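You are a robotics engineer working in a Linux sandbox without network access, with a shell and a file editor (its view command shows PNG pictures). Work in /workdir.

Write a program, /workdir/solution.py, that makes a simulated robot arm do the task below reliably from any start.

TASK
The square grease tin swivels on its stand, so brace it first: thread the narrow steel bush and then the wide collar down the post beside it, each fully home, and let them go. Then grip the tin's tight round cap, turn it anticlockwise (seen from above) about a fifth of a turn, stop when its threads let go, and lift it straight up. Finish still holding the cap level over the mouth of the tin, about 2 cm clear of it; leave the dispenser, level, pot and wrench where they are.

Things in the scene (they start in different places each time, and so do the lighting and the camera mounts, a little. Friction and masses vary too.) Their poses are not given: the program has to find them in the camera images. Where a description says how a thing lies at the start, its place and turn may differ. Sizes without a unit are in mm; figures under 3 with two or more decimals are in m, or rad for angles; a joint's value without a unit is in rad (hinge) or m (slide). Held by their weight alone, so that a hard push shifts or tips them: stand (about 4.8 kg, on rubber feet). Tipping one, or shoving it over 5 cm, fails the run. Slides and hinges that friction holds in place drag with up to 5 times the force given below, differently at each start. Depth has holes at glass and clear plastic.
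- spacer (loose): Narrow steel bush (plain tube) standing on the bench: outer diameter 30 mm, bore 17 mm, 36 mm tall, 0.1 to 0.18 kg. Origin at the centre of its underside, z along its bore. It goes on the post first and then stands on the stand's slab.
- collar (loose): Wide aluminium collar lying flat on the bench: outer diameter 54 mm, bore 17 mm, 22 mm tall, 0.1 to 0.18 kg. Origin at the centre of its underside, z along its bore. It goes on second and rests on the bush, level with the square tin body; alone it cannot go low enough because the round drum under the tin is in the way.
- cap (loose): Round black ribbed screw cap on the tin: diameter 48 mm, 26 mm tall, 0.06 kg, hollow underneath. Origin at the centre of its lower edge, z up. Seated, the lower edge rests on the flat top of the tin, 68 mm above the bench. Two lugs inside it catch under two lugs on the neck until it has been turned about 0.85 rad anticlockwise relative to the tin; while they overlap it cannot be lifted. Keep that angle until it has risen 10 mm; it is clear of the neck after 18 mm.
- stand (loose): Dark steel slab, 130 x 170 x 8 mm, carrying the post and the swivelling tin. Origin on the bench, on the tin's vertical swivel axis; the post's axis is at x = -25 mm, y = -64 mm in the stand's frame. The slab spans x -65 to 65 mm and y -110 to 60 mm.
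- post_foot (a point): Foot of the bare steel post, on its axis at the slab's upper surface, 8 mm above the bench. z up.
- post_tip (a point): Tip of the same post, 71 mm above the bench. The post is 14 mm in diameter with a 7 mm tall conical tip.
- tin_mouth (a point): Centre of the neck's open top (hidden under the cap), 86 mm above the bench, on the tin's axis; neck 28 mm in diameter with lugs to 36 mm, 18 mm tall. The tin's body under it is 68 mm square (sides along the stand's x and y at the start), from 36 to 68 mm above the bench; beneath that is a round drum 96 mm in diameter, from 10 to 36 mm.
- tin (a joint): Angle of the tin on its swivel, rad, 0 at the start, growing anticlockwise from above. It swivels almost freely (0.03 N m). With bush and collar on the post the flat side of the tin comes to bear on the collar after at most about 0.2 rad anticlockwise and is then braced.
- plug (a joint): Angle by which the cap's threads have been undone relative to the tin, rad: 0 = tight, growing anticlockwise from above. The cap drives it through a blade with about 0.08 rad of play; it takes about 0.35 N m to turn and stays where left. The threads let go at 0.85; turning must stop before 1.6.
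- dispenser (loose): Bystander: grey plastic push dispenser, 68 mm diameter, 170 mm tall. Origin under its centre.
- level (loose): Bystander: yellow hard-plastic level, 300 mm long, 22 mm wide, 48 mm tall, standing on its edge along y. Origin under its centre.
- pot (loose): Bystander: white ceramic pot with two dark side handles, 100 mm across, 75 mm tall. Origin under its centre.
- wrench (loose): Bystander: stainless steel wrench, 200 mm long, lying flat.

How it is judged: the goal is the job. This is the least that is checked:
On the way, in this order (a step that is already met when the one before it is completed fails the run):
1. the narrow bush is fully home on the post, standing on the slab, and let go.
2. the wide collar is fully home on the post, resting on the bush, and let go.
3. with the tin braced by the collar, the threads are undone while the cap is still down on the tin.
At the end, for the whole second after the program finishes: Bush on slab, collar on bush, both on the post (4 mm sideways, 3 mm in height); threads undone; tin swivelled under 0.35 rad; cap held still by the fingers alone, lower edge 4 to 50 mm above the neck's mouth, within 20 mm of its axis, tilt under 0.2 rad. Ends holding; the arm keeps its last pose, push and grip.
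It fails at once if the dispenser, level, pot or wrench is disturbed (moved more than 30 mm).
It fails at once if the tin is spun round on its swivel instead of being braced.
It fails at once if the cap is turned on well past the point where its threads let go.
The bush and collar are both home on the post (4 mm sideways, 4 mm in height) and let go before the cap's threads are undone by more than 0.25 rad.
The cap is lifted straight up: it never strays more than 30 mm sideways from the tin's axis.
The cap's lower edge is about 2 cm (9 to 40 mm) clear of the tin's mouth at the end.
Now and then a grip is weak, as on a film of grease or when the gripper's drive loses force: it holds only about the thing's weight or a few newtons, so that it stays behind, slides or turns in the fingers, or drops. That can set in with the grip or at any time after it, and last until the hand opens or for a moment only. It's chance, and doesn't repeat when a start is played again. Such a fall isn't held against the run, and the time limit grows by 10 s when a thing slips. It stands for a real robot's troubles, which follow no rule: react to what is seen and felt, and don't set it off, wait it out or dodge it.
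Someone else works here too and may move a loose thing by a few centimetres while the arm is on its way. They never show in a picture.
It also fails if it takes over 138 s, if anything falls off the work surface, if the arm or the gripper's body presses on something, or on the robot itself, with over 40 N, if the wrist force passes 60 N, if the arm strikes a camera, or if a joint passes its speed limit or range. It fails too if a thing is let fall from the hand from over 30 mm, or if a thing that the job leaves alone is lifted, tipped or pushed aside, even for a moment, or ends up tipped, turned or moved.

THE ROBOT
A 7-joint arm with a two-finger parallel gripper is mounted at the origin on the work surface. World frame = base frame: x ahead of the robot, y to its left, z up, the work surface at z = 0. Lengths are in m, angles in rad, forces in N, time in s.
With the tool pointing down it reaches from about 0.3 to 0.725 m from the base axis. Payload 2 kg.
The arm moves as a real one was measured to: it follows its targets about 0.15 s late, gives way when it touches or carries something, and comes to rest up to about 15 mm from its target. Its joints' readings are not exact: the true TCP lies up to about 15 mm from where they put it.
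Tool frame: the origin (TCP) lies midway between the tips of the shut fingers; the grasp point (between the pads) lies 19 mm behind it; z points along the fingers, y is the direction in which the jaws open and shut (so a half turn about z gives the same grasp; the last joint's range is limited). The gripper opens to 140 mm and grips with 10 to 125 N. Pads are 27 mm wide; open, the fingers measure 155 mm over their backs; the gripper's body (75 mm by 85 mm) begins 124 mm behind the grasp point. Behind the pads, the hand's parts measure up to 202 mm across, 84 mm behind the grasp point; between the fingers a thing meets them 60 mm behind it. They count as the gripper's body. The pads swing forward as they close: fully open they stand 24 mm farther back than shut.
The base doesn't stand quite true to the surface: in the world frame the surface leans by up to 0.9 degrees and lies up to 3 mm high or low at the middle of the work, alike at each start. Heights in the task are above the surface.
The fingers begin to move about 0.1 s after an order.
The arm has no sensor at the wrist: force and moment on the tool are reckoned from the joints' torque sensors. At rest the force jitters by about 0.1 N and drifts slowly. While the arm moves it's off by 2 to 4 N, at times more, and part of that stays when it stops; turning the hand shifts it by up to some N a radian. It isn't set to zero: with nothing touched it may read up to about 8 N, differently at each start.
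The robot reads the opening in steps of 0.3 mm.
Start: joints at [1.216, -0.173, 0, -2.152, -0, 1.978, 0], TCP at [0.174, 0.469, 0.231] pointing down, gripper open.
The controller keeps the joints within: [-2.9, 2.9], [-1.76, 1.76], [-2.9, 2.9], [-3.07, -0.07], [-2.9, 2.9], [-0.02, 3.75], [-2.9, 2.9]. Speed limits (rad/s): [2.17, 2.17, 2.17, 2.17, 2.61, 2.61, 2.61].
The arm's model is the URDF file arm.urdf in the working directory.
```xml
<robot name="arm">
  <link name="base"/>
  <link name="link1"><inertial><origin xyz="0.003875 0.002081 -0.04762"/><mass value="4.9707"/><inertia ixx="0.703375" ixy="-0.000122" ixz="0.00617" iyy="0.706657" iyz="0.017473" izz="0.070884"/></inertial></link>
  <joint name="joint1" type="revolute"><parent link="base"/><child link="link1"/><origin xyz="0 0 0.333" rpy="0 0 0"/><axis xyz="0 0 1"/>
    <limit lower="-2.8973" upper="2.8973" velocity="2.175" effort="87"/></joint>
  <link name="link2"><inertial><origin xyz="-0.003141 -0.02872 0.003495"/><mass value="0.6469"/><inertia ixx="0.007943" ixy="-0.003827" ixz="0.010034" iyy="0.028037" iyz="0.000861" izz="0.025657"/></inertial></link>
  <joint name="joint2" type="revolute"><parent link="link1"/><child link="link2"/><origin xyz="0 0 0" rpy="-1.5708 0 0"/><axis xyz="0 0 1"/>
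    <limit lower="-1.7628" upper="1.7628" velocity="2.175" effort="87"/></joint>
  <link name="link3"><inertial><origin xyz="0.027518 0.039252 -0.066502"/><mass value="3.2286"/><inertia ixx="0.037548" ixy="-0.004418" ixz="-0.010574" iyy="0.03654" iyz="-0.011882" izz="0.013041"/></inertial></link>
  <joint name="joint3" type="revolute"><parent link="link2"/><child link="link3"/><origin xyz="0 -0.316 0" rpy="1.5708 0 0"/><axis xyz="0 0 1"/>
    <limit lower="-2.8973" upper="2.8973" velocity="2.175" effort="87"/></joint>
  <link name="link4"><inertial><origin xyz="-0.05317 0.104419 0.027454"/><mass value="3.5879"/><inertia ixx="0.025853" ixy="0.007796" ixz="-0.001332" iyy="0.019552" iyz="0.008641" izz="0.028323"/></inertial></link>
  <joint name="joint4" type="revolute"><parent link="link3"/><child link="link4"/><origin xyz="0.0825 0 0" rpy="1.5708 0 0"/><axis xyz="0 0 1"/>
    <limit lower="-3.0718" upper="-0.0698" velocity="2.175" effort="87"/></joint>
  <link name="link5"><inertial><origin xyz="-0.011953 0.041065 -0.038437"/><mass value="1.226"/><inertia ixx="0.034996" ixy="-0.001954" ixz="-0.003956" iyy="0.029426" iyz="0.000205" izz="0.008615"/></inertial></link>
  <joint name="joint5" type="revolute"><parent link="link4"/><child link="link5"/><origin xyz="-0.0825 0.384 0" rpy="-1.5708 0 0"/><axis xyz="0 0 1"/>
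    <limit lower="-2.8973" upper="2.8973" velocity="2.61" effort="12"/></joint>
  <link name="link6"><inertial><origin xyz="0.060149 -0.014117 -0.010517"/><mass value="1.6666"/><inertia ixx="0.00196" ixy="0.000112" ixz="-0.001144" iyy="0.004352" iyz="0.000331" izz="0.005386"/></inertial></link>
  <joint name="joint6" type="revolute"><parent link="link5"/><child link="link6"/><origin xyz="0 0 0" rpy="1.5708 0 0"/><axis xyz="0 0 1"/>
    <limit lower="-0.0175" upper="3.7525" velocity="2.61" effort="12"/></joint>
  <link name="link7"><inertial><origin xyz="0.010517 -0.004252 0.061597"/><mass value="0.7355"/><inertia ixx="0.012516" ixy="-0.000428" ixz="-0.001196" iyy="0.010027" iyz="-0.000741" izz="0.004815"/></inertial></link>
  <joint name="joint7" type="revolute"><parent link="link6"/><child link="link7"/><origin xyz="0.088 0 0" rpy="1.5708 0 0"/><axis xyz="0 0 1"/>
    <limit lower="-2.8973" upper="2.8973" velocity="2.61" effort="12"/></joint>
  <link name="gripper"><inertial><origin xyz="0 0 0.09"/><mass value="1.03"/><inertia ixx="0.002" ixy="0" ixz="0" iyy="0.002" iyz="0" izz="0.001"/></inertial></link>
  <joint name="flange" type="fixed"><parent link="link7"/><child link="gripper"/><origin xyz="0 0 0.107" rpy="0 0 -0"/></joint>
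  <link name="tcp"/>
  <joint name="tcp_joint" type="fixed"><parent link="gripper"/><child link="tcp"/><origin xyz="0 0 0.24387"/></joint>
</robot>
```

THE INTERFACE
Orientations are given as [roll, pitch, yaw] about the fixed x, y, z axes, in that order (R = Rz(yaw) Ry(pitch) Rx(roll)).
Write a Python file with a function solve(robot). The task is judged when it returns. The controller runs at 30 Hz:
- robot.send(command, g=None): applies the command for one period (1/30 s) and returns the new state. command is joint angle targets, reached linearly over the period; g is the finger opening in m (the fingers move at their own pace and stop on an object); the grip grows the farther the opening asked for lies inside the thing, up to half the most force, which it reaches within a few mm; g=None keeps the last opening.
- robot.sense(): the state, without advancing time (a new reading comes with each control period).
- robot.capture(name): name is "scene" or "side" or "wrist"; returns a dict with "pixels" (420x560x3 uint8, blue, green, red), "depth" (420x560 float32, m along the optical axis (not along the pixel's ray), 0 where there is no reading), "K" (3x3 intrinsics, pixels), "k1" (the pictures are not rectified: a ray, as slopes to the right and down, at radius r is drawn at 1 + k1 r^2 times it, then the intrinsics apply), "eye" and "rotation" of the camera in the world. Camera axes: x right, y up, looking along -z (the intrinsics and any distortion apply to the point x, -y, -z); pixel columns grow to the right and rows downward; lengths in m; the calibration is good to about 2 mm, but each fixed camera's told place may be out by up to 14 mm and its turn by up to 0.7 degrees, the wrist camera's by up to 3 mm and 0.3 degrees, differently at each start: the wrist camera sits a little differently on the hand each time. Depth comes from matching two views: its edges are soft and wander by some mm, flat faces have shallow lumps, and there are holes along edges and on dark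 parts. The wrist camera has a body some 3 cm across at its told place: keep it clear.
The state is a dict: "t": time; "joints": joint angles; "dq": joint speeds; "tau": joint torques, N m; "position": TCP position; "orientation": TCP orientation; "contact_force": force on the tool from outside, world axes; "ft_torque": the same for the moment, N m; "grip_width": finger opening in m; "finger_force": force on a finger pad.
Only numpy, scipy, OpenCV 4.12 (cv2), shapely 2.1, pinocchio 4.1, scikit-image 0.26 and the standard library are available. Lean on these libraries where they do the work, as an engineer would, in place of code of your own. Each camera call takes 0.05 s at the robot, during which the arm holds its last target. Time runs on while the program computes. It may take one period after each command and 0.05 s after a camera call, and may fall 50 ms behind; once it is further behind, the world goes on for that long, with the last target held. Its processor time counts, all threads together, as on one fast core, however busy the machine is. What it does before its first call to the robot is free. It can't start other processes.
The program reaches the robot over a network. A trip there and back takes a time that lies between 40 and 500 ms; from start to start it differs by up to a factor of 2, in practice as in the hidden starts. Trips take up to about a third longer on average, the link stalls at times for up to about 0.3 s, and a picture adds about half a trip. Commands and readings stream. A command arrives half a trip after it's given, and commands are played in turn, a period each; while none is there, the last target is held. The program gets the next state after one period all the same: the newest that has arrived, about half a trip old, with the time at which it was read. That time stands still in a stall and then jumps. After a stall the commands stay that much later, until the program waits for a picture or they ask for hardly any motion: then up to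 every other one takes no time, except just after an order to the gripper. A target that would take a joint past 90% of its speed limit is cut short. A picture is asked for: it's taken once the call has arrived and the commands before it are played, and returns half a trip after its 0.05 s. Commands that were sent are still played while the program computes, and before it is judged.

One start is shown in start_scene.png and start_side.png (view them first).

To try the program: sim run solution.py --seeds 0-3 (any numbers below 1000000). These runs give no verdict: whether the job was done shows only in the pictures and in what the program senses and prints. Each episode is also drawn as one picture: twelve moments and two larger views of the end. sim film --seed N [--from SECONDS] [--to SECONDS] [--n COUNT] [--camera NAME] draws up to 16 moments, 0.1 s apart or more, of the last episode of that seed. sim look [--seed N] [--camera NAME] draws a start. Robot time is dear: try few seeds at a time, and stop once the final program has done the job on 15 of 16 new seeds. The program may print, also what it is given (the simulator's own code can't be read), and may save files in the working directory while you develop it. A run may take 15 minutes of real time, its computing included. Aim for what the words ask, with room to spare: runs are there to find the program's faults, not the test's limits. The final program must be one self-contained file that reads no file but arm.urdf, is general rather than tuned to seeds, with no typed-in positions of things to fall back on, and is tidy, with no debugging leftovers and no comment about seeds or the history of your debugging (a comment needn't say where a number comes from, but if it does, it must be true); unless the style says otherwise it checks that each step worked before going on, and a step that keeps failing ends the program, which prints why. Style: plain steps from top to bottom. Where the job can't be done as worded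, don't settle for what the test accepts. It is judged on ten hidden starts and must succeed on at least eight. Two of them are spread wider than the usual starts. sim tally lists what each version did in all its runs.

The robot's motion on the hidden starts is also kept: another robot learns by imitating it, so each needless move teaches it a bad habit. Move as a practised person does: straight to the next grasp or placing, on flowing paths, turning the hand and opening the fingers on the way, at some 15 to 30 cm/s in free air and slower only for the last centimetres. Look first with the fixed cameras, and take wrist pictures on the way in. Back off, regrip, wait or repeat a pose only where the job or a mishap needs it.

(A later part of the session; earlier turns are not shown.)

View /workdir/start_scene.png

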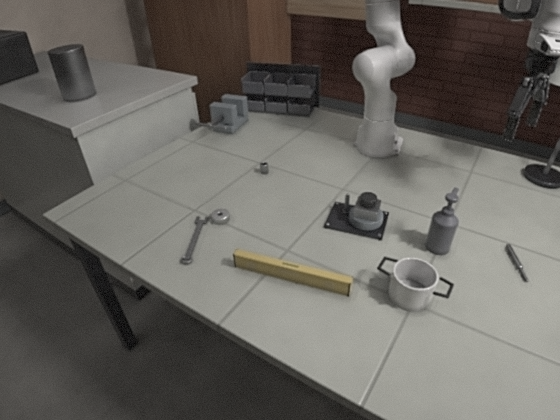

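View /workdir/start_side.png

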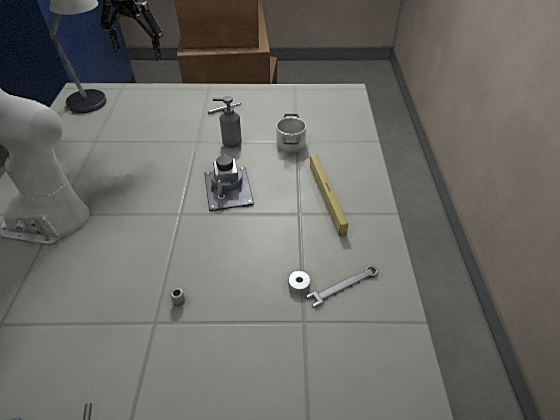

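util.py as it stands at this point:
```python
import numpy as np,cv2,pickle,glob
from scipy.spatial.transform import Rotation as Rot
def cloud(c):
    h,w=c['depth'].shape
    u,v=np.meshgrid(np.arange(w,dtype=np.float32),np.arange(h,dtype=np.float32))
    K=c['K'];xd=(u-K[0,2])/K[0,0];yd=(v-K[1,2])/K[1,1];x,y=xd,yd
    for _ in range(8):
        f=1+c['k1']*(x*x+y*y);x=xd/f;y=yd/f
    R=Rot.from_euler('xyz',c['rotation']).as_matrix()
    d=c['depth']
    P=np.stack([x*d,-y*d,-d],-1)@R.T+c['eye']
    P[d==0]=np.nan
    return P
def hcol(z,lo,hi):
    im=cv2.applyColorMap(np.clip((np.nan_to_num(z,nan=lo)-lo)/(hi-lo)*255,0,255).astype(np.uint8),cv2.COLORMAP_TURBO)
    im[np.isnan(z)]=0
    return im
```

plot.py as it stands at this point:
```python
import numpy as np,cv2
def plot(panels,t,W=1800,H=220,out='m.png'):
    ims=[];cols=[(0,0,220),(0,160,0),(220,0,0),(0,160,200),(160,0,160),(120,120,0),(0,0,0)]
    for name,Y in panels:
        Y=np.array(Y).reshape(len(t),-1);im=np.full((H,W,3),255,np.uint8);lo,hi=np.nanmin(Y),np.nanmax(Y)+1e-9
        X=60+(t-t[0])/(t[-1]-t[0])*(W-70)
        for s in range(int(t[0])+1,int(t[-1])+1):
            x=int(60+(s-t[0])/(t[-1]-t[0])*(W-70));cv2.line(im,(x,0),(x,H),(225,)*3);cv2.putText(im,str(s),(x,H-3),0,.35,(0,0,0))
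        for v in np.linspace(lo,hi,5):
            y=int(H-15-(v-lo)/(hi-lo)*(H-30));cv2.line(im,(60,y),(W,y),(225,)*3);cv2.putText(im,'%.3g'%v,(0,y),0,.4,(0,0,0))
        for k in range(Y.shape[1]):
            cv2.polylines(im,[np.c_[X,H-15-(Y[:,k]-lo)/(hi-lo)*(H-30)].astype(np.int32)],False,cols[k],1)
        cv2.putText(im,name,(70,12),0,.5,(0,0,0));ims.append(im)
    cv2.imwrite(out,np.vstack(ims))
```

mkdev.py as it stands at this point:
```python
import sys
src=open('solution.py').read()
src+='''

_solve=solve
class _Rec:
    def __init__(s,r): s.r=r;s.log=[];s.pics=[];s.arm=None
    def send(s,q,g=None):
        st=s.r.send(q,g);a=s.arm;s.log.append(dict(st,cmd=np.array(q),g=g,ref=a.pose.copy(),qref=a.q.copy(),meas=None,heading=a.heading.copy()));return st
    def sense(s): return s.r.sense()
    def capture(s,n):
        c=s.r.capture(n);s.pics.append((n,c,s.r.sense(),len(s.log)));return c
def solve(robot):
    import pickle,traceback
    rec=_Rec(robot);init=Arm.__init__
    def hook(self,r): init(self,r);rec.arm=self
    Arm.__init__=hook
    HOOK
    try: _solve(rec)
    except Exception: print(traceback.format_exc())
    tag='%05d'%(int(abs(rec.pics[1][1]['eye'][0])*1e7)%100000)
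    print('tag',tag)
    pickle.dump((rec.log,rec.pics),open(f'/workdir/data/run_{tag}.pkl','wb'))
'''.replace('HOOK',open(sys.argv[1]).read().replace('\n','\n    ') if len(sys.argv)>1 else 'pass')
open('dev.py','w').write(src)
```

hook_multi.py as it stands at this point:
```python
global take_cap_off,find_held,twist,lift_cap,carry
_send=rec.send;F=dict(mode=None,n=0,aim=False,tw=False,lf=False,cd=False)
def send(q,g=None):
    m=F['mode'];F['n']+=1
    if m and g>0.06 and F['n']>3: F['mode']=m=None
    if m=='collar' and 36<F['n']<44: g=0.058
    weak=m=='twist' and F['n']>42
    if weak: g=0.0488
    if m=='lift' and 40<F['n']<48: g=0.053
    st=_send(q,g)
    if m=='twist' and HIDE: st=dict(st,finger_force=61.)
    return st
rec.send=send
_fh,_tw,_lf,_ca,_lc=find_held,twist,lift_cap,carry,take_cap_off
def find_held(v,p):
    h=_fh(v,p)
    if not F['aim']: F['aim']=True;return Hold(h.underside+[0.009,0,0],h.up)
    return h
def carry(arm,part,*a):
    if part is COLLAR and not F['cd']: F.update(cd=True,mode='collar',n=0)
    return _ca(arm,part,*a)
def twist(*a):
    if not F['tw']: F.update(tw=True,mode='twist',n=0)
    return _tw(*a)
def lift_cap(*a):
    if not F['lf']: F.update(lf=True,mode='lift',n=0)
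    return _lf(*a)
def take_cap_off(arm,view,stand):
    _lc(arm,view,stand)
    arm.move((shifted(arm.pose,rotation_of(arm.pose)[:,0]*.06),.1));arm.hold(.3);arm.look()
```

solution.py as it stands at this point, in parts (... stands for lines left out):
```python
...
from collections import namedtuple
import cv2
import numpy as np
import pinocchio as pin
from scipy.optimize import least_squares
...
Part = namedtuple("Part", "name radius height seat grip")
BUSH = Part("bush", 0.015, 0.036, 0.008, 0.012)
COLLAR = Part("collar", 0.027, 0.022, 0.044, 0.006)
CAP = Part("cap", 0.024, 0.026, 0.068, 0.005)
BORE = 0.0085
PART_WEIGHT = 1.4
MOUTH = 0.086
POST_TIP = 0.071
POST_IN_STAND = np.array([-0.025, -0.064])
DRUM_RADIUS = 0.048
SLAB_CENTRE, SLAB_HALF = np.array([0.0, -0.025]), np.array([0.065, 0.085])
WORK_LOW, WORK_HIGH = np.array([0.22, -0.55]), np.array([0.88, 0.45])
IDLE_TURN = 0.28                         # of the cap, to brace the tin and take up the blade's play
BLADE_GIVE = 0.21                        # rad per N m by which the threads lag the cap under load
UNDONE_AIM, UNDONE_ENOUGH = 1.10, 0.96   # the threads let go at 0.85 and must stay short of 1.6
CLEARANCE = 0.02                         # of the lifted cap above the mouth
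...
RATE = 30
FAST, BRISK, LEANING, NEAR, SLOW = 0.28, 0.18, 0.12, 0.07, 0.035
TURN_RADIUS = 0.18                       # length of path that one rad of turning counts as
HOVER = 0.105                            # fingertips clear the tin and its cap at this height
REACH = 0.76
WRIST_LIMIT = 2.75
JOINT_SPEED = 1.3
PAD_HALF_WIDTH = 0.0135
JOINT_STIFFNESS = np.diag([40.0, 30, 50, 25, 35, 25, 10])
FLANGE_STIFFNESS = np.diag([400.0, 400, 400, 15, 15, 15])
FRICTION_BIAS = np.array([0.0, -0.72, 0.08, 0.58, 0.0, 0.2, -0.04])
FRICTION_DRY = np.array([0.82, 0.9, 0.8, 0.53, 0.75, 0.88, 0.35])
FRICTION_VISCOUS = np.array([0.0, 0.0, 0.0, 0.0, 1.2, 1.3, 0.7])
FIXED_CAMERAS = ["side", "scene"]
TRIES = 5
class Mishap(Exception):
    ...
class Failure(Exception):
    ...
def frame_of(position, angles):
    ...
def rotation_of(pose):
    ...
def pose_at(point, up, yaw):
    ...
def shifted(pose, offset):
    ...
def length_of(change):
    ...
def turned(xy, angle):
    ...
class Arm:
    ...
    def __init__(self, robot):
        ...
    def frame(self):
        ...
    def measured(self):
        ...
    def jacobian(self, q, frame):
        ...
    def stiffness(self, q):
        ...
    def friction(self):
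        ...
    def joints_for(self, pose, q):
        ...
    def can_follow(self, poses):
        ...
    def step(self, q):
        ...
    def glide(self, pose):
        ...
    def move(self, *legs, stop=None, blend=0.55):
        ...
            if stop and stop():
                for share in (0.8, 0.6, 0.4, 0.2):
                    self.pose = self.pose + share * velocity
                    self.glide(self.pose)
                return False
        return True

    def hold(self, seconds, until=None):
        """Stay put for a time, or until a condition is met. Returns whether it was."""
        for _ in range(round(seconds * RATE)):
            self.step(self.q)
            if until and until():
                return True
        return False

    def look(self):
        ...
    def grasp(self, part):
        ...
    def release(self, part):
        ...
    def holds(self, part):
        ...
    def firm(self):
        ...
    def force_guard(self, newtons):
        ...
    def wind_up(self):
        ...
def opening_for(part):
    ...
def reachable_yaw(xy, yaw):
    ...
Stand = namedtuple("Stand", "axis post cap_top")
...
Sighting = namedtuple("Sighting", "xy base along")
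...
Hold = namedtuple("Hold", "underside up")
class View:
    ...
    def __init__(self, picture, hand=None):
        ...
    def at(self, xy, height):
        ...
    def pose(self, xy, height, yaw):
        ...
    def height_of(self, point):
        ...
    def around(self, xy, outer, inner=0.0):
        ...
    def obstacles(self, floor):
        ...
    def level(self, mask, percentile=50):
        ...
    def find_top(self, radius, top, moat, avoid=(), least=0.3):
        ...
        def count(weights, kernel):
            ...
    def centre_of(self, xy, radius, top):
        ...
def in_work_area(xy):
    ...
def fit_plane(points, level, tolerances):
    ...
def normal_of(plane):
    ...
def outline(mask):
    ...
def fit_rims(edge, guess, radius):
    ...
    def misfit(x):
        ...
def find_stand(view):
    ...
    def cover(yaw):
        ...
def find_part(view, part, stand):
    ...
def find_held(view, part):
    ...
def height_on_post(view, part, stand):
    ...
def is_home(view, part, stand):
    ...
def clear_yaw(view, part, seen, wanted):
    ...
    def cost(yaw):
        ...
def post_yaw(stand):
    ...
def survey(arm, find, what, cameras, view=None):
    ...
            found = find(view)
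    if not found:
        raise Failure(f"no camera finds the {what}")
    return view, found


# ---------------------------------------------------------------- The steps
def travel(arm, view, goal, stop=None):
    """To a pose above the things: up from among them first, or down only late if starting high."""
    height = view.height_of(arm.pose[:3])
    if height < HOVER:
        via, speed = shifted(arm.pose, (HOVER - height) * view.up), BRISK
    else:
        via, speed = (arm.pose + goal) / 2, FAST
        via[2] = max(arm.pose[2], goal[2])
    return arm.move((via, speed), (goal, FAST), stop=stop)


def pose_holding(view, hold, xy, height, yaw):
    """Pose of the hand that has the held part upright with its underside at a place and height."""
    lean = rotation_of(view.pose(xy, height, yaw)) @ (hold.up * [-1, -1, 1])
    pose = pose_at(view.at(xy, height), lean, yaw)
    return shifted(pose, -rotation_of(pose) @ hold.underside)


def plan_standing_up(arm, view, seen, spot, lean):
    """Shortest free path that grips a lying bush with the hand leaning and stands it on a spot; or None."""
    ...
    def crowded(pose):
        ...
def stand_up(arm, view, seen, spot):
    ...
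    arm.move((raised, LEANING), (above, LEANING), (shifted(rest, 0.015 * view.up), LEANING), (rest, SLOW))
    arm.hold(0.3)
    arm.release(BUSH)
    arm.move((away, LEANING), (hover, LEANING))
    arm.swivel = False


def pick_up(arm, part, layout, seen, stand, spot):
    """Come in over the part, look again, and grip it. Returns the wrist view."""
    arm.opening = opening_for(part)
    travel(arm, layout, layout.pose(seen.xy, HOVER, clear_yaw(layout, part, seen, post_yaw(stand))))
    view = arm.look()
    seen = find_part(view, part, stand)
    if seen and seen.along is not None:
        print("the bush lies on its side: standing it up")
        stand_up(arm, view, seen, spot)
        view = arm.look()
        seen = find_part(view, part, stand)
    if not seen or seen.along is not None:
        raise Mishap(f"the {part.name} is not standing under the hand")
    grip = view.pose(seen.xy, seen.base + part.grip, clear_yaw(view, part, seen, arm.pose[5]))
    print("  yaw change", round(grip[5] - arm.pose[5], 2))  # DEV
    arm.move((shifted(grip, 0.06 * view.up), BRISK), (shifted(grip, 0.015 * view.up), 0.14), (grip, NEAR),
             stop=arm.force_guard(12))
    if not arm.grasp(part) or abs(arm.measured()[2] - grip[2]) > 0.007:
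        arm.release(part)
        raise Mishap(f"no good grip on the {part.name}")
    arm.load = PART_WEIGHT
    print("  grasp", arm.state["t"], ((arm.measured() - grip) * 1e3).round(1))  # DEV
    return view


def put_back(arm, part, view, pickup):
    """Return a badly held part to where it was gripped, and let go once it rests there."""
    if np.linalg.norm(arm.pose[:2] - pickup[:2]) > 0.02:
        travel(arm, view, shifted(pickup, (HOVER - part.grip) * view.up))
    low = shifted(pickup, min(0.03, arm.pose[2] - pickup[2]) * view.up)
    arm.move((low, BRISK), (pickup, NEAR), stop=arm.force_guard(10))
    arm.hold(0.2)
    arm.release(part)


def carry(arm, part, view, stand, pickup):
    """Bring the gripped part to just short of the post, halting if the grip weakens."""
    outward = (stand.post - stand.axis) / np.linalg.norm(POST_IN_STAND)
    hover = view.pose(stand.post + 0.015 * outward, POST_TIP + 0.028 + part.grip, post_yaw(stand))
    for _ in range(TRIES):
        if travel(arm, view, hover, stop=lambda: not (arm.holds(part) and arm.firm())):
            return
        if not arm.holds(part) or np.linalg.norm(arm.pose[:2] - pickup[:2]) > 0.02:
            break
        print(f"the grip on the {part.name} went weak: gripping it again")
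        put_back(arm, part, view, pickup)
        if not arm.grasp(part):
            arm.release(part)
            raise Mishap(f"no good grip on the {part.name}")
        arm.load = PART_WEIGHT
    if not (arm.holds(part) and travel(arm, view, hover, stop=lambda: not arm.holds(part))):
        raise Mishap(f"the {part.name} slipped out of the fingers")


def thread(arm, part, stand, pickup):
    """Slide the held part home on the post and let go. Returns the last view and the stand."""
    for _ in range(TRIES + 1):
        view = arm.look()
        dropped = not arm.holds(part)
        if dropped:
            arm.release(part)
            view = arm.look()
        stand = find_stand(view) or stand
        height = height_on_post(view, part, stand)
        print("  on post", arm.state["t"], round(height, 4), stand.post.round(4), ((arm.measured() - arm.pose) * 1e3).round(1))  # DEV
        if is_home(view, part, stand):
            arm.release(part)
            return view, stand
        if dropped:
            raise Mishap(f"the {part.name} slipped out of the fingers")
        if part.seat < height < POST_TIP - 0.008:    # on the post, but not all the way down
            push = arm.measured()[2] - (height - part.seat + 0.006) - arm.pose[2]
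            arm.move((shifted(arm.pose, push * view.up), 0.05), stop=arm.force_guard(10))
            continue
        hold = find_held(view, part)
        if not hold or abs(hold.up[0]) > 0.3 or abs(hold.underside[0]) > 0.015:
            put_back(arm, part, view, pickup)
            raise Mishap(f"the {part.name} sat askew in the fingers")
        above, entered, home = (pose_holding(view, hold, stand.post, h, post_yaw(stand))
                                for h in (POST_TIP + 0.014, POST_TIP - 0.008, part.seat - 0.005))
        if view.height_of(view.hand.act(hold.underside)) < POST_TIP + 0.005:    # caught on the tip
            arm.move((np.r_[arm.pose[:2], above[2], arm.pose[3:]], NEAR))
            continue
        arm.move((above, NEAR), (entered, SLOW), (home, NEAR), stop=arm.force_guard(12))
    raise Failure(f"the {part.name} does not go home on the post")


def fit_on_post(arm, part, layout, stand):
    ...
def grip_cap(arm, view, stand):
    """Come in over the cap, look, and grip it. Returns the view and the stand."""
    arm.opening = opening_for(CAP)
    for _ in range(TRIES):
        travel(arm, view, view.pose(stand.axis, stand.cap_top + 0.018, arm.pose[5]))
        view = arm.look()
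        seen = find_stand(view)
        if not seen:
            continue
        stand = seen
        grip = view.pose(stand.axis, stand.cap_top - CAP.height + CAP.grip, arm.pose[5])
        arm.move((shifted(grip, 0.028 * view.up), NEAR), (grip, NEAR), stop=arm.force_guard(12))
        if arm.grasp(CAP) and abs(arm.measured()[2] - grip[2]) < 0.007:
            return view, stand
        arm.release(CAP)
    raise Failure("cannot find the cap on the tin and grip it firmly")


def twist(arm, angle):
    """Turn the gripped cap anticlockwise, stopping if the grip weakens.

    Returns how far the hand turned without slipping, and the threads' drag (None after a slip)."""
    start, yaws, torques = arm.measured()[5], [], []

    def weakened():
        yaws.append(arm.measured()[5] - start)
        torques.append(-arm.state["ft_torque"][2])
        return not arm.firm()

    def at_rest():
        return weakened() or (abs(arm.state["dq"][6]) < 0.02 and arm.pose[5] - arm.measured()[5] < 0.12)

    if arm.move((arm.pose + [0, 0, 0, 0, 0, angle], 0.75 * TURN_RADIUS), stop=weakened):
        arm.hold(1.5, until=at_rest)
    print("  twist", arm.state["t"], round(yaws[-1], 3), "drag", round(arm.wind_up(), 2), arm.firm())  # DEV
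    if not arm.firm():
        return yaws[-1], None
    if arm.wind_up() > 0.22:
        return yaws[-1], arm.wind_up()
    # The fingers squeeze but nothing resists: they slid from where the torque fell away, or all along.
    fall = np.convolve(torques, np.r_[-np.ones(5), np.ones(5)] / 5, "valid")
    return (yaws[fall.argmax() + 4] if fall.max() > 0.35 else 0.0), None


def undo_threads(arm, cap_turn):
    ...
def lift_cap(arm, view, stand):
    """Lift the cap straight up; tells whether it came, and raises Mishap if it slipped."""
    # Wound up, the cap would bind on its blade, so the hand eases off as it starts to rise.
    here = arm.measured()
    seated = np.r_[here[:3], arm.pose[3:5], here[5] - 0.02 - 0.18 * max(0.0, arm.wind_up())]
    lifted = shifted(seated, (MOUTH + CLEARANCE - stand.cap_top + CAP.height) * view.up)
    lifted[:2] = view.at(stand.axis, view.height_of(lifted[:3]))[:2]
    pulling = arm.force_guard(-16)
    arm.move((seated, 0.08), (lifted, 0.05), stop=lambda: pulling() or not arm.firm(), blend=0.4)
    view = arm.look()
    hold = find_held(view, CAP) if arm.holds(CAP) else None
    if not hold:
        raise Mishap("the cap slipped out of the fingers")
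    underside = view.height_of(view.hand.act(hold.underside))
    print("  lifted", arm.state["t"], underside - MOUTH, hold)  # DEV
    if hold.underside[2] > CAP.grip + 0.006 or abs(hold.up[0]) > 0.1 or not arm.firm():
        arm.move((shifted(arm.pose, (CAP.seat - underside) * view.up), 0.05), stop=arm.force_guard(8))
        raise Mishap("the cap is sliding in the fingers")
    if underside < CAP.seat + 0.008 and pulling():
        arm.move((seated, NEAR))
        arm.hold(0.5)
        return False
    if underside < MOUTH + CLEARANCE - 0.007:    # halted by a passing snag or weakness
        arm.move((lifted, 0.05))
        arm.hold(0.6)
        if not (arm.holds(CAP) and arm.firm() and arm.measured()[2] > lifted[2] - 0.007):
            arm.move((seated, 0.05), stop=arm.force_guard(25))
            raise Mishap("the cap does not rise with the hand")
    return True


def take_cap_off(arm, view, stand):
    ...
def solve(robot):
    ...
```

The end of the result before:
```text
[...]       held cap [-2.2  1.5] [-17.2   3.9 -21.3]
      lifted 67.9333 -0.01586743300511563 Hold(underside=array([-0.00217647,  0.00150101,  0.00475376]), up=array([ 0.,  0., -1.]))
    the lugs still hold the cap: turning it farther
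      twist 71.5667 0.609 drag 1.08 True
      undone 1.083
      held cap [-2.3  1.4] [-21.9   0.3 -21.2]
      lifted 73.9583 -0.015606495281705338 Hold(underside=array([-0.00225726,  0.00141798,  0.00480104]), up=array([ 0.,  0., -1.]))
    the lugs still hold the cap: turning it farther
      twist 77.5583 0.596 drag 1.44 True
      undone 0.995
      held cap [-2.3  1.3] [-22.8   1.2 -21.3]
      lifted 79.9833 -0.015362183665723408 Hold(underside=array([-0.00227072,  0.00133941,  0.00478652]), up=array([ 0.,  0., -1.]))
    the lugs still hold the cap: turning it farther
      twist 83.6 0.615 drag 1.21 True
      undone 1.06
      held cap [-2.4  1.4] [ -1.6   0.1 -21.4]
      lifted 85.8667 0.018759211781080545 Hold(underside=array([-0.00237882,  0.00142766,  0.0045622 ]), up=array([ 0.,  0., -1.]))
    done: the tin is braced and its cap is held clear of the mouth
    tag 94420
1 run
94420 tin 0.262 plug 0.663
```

```bash
cd /workdir; cp m.png m2.png; python3 -c "
from util import *;from plot import plot
ims=[]
for tag,a,b in(('64829',11,37),('94420',53,90)):
    log,pics=pickle.load(open(f'data/run_{tag}.pkl','rb'));log=[l for l in log if a<l['t']<b]
    g=lambda k:np.array([l[k] for l in log]);t=g('t')
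    plot([('z',np.c_[g('ref')[:,2],g('position')[:,2]]),('F',g('contact_force')),('w',np.c_[g('grip_width')*1e3,g('finger_force')])]+[('Tz, yaw',np.c_[-g('ft_torque')[:,2],g('joints')[0,6]-g('joints')[:,6]])]*(a>50),t,H=210);ims.append(cv2.imread('m.png'))
cv2.imwrite('m3.png',np.vstack(ims))"
```

View /workdir/m3.png

View /workdir/m2.png

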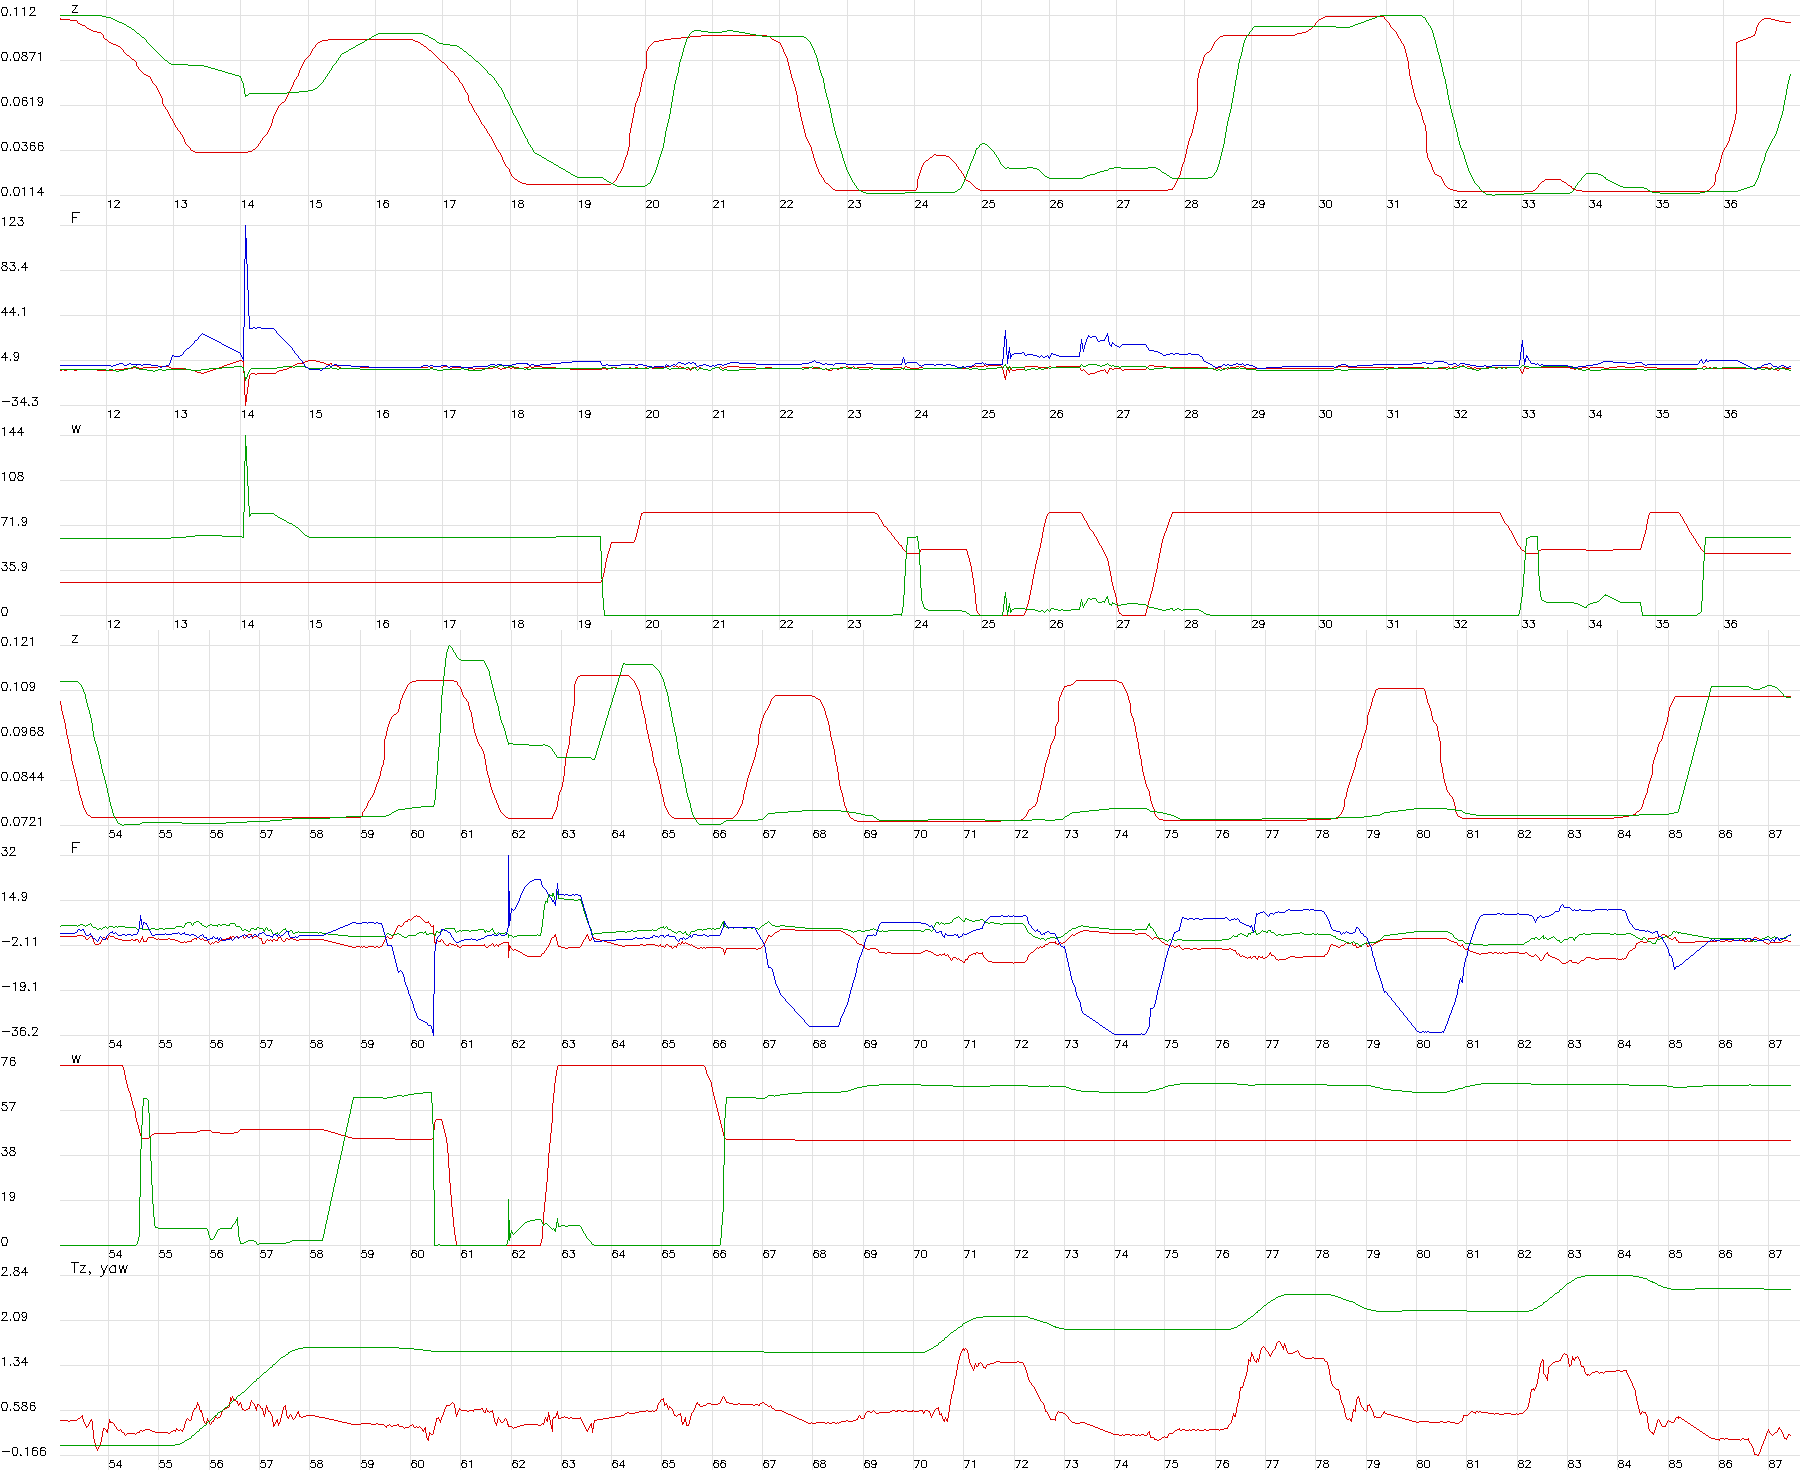

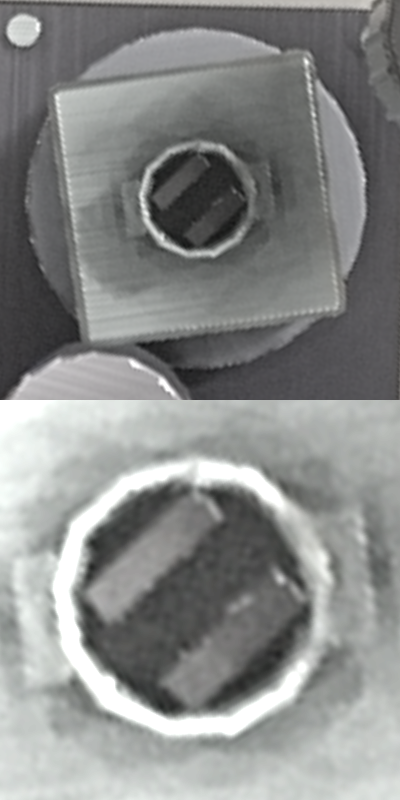

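```bash
cd /workdir; python3 - <<'E'
s=open('solution.py').read()
def R(a,b):
    global s
    assert s.count(a)==1,(s.count(a),a)
    s=s.replace(a,b)
def between(a,b,new):
    global s
    i=s.index(a);j=s.index(b,i) if b else len(s);s=s[:i]+new+s[j:]
R('''    def hold(self, seconds''','''    def lower(self, *legs, newtons=8, part=None):
        """Move down; take the push off again if something is in the way or the part is lost."""
        blocked = self.force_guard(newtons)
        if not self.move(*legs, stop=lambda: blocked() or (part and not self.holds(part))):
            self.move((shifted(self.pose, [0, 0, self.measured()[2] - self.pose[2]]), BRISK), blend=0.25)

    def hold(self, seconds''')
between('def travel(','def pose_holding','''def travel(arm, view, goal, stop=None):
    """To a pose above the things: up from among them first, or down only late if starting high."""
    height = view.height_of(arm.pose[:3])
    if height < HOVER - 0.005:
        rise = max(HOVER, view.height_of(goal[:3])) - height
        legs = [(shifted(arm.pose, min(rise, 0.015) * view.up), NEAR)] if arm.load else []
        legs.append((shifted(arm.pose, rise * view.up), BRISK))
    else:
        via = (arm.pose + goal) / 2
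        via[2] = max(arm.pose[2], goal[2])
        legs = [(via, FAST)]
    return arm.move(*legs, (goal, FAST), stop=stop)


''')
R('''    arm.move((shifted(grip, 0.06 * view.up), BRISK), (shifted(grip, 0.015 * view.up), 0.14), (grip, NEAR),
             stop=arm.force_guard(12))
    if not arm.grasp(part) or abs(arm.measured()[2] - grip[2]) > 0.007:
        arm.release(part)
        raise Mishap(f"no good grip on the {part.name}")
    arm.load = PART_WEIGHT
''','''    grip_at(arm, part, grip, (shifted(grip, 0.06 * view.up), BRISK), (shifted(grip, 0.015 * view.up), 0.14))
''')
R('''def pick_up(''','''def grip_at(arm, part, grip, *lead_in):
    """Come down around a part with open fingers and grip it."""
    arm.load, arm.opening = 0.0, opening_for(part)
    arm.lower(*lead_in, (grip, NEAR), newtons=12)
    if not arm.grasp(part) or abs(arm.measured()[2] - grip[2]) > 0.007:
        arm.release(part)
        raise Mishap(f"no good grip on the {part.name}")
    arm.load = 0.0 if part is CAP else PART_WEIGHT


def pick_up(''')
between('def put_back(','def thread(','''def carry(arm, part, view, stand, pickup):
    """Bring the gripped part to just short of the post, gripping anew if it goes weak as it is lifted."""
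    outward = (stand.post - stand.axis) / np.linalg.norm(POST_IN_STAND)
    hover = view.pose(stand.post + 0.015 * outward, POST_TIP + 0.031 + part.grip, post_yaw(stand))

    def barely_lifted(reach):
        return np.linalg.norm(arm.pose[:3] - pickup[:3]) < reach

    for _ in range(TRIES):
        if travel(arm, view, hover, stop=lambda: not arm.holds(part) or (barely_lifted(0.014) and not arm.firm())):
            return
        if not barely_lifted(0.024):
            raise Mishap(f"the {part.name} slipped out of the fingers")
        print(f"the grip on the {part.name} went weak: gripping it again")
        grip_at(arm, part, pickup)
    arm.release(part)
    raise Mishap(f"the grip on the {part.name} keeps going weak")


def put_back(arm, part, view, pickup):
    """Return a badly held part to where it was picked up, and let go once it rests there."""
    travel(arm, view, shifted(pickup, (HOVER - part.grip) * view.up))
    arm.lower((shifted(pickup, 0.03 * view.up), BRISK), (pickup, SLOW), part=part)
    arm.release(part)


''')
R("arm.move((shifted(arm.pose, push * view.up), 0.05), stop=arm.force_guard(10))","arm.lower((shifted(arm.pose, push * view.up), SLOW), newtons=14)")
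R("POST_TIP - 0.008, part.seat - 0.005))","POST_TIP - 0.025, part.seat - 0.005))")
R("arm.move((above, NEAR), (entered, SLOW), (home, NEAR), stop=arm.force_guard(12))","arm.lower((above, NEAR), (entered, SLOW), (home, NEAR))")
between("        grip = view.pose(stand.axis, stand.cap_top - CAP","def twist",'''        grip = view.pose(stand.axis, stand.cap_top - CAP.height + CAP.grip, arm.pose[5])
        try:
            grip_at(arm, CAP, grip, (shifted(grip, 0.028 * view.up), NEAR))
            return view, stand
        except Mishap as mishap:
            print(f"{mishap}: trying again")
    raise Failure("cannot find the cap on the tin and grip it firmly")


''')
between("    if arm.move((arm.pose + [0, 0, 0, 0, 0, angle]","    # The fingers squeeze",'''    finished = arm.move((arm.pose + [0, 0, 0, 0, 0, angle], 0.75 * TURN_RADIUS), stop=weakened)
    if finished:
        arm.hold(1.5, until=at_rest)
    print("  twist", arm.state["t"], round(yaws[-1], 3), "drag", round(arm.wind_up(), 2), arm.firm())  # DEV
    if not (finished and arm.firm()):
        return yaws[-1], None
    if arm.wind_up() > 0.28:
        return yaws[-1], arm.wind_up()
''')
between("    pulling = arm.force_guard(-16)","def solve",'''    pulling = arm.force_guard(-13)
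    arm.move((seated, 0.08), ((seated + lifted) / 2, 0.025), (lifted, 0.05),
             stop=lambda: pulling() or not arm.firm(), blend=0.4)
    view = arm.look()
    hold = find_held(view, CAP) if arm.holds(CAP) else None
    underside = view.height_of(view.hand.act(hold.underside) if hold else arm.measured()[:3])
    print("  lifted", arm.state["t"], underside - MOUTH, hold)  # DEV
    if hold and arm.firm() and hold.underside[2] < CAP.grip + 0.006 and abs(hold.up[0]) < 0.1:
        if abs(underside - MOUTH - CLEARANCE) < 0.008:
            return True
        if underside < CAP.seat + 0.006 and pulling():
            arm.move((seated, NEAR))
            arm.hold(0.6)
            return False
    if arm.holds(CAP):
        arm.lower((shifted(seated, (hold.underside[2] - CAP.grip if hold else 0.0) * view.up), SLOW), part=CAP)
    arm.release(CAP)
    raise Mishap("the cap slipped in the fingers")


def take_cap_off(arm, view, stand):
    for _ in range(TRIES):
        try:
            if lift_cap(arm, view, stand):
                return
            # The lugs catch over the first 0.6 rad or so of the threads: go on from the middle of that.
            print("the lugs still hold the cap: turning it farther")
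            undo_threads(arm, IDLE_TURN + 0.3)
        except Mishap as mishap:
            print(f"{mishap}: gripping it again")
            view, stand = grip_cap(arm, view, stand)
    raise Failure("the cap does not come off")


''')
open('solution.py','w').write(s)
E
sed -i "s/36<F\['n'\]<44/40<F['n']<48/; s/40<F\['n'\]<48: g=0.053/55<F['n']<63: g=0.053/" hook_multi.py; grep "F\['n'\]<" hook_multi.py
for x in "15 False" "16 True"; do set -- $x; sed "s/HIDE/$2/" hook_multi.py > h.py; python3 mkdev.py h.py; sim run dev.py --seeds $1 | grep -v -E "  top|  part|drawn" | tee out.txt; python3 plug.py $(awk '/tag /{print $2}' out.txt); done
```

```text
    if m=='collar' and 40<F['n']<48: g=0.058
    if m=='lift' and 55<F['n']<63: g=0.053
seed 15: ran (78.92 s, 0.28 s of it while the program computed)
  peaks (forces smoothed over 0.04 s; joint_speed as a share of its limit): {'wrist_N': 26.07, 'joint_speed': 0.46}
  printed:
      yaw change 0.0
      grasp 7.9917 [-1.2 -0.  -2.6  0.3 -1.4 -1.9]
    the grip on the bush went weak: gripping it again
      on post 13.2583 nan [0.4389 0.0943] [ 1.3  1.7  0.8 -1.3 -4.3 -3.9]
      held bush [-2.5  3.9] [  3.2  13.5 -23. ]
      on post 16.225 nan [0.4387 0.094 ] [ 1.5 -0.1  2.  -1.1 -1.6 -1.7]
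      held bush [-2.4  3.7] [ -0.1  27.  -23.1]
      on post 17.6667 nan [0.439  0.0935] [ 1.2 -0.   3.3 -2.3 -1.5 -0.8]
      held bush [-2.4  3.7] [  2.3  28.6 -23. ]
      on post 20.6083 0.0079 [0.4387 0.0945] [ 1.   0.9  3.7  3.7 -3.6 -2.2]
      yaw change 0.0
      grasp 25.6083 [ 0.1 -0.7 -0.9  0.7 -1.7 -2.1]
    the collar slipped out of the fingers: looking for it again
      yaw change 0.0
      grasp 33.3583 [ 0.1 -0.4 -0.9  2.1 -1.3 -2.4]
      on post 35.6667 nan [0.4386 0.0936] [-1.4  1.   2.1 -3.8  3.5  4.1]
      held collar [-1.7  3.8] [ -1.5  -1.3 -15.5]
      on post 38.4 0.044 [0.4387 0.0943] [ 1.   0.5  4.3  2.1 -3.6 -1.8]
      twist 44.6333 0.801 drag 9.03 False
      undone 0.311
    the cap turned in the fingers: gripping it again
      twist 48.5167 0.997 drag 1.11 True
      undone 1.074
      lifted 51.3333 0.026519289900157922 None
    the cap slipped in the fingers: gripping it again
      held cap [-3.5  4.1] [  7.1  -1.8 -20.8]
      lifted 56.6333 -0.005380635310647863 Hold(underside=array([-0.00350466,  0.00407649,  0.00520685]), up=array([ 0.,  0., -1.]))
    the cap slipped in the fingers: gripping it again
      held cap [-2.3  4.1] [  0.2  -4.1 -19.1]
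      lifted 62.4333 -0.018126171315926115 Hold(underside=array([-0.00226622,  0.00406977,  0.00688457]), up=array([ 0.,  0., -1.]))
    the cap slipped in the fingers: gripping it again
      held cap [-2.7  4.1] [  6.3  -4.8 -20.2]
      lifted 68.2167 -0.004038455448751935 Hold(underside=array([-0.00274649,  0.00414965,  0.00572257]), up=array([ 0.,  0., -1.]))
    the cap slipped in the fingers: gripping it again
      held cap [-2.7  4. ] [  9.   -4.2 -20.7]
      lifted 75.2083 0.018824342672706454 Hold(underside=array([-0.00272834,  0.0039802 ,  0.00527032]), up=array([ 0.,  0., -1.]))
    done: the tin is braced and its cap is held clear of the mouth
    tag 64829
1 run
64829 tin 0.146 plug 1.038
seed 16: ran (64.53 s, 0.33 s of it while the program computed)
  peaks (forces smoothed over 0.04 s; joint_speed as a share of its limit): {'wrist_N': 27.52, 'joint_speed': 0.36}; upsets: ['spacer was moved 20 mm at 4.6 s']
  printed:
      yaw change 0.0
      grasp 8.1333 [-0.5 -0.4 -1.   0.3 -0.6 -2.4]
      on post 11.5083 nan [0.4243 0.1172] [ 0.8  2.1  0.8  1.4 -1.  -6.1]
      held bush [-2.2  1.5] [ -0.9  14.1 -24.2]
      on post 14.675 0.07 [0.4242 0.1177] [ 0.7  0.6  1.9 -1.2 -1.3 -0.9]
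      held bush [-2.4  1.5] [  2.   21.1 -24.1]
      on post 16.0333 nan [0.4244 0.1173] [ 1.1  0.1  3.  -2.7 -1.1 -0.7]
      held bush [-2.4  1.7] [ -7.8  18.  -24.2]
      on post 19.1417 0.0081 [0.4237 0.1185] [ 0.4  1.1  4.4  3.9 -2.8 -2.1]
      yaw change 0.0
      grasp 24.9333 [-0.4 -0.9 -0.8 -1.  -2.1 -2.1]
    the collar slipped out of the fingers: looking for it again
      yaw change 0.0
      grasp 32.9417 [-0.1 -0.7 -1.   1.3 -1.2 -2.2]
      on post 35.4917 nan [0.4243 0.1174] [-0.8  1.2  1.3 -1.6  0.7 -4.6]
      held collar [-2.7  1.3] [ -2.3   1.9 -16.4]
      on post 38.3167 0.0442 [0.4231 0.1185] [ 0.7  0.4  4.8  1.8 -3.1 -2. ]
      twist 46.2667 1.623 drag 0.22 True
      undone -0.28
    the cap turned in the fingers: gripping it again
      twist 51.1083 1.492 drag 1.22 True
      undone 1.049
      held cap [-3.1  1.3] [  5.9  -4.1 -21.2]
      lifted 53.5 0.0035348967798568415 Hold(underside=array([-0.00310786,  0.0013245 ,  0.00474867]), up=array([ 0.,  0., -1.]))
    the cap slipped in the fingers: gripping it again
      held cap [-1.1  1.3] [  2.2  -3.  -21.5]
      lifted 60.8333 0.021521132864815357 Hold(underside=array([-0.00112378,  0.0013249 ,  0.00449099]), up=array([ 0.,  0., -1.]))
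    done: the tin is braced and its cap is held clear of the mouth
    tag 94420
1 run
94420 tin 0.132 plug 1.176
```

```bash
cd /workdir; python3 -c "
from util import *;from plot import plot
ims=[]
for tag,a,b in(('64829',48,76),('94420',50,62)):
    log,pics=pickle.load(open(f'data/run_{tag}.pkl','rb'));log=[l for l in log if a<l['t']<b]
    g=lambda k:np.array([l[k] for l in log]);t=g('t')
    plot([('z',np.c_[g('ref')[:,2],g('position')[:,2]]),('F',g('contact_force')),('w',np.c_[g('grip_width')*1e3,g('finger_force')]),('Tz, yaw',np.c_[-g('ft_torque')[:,2],g('joints')[0,6]-g('joints')[:,6]])],t,H=190);ims.append(cv2.imread('m.png'))
cv2.imwrite('m3.png',np.vstack(ims))"
```

View /workdir/m3.png

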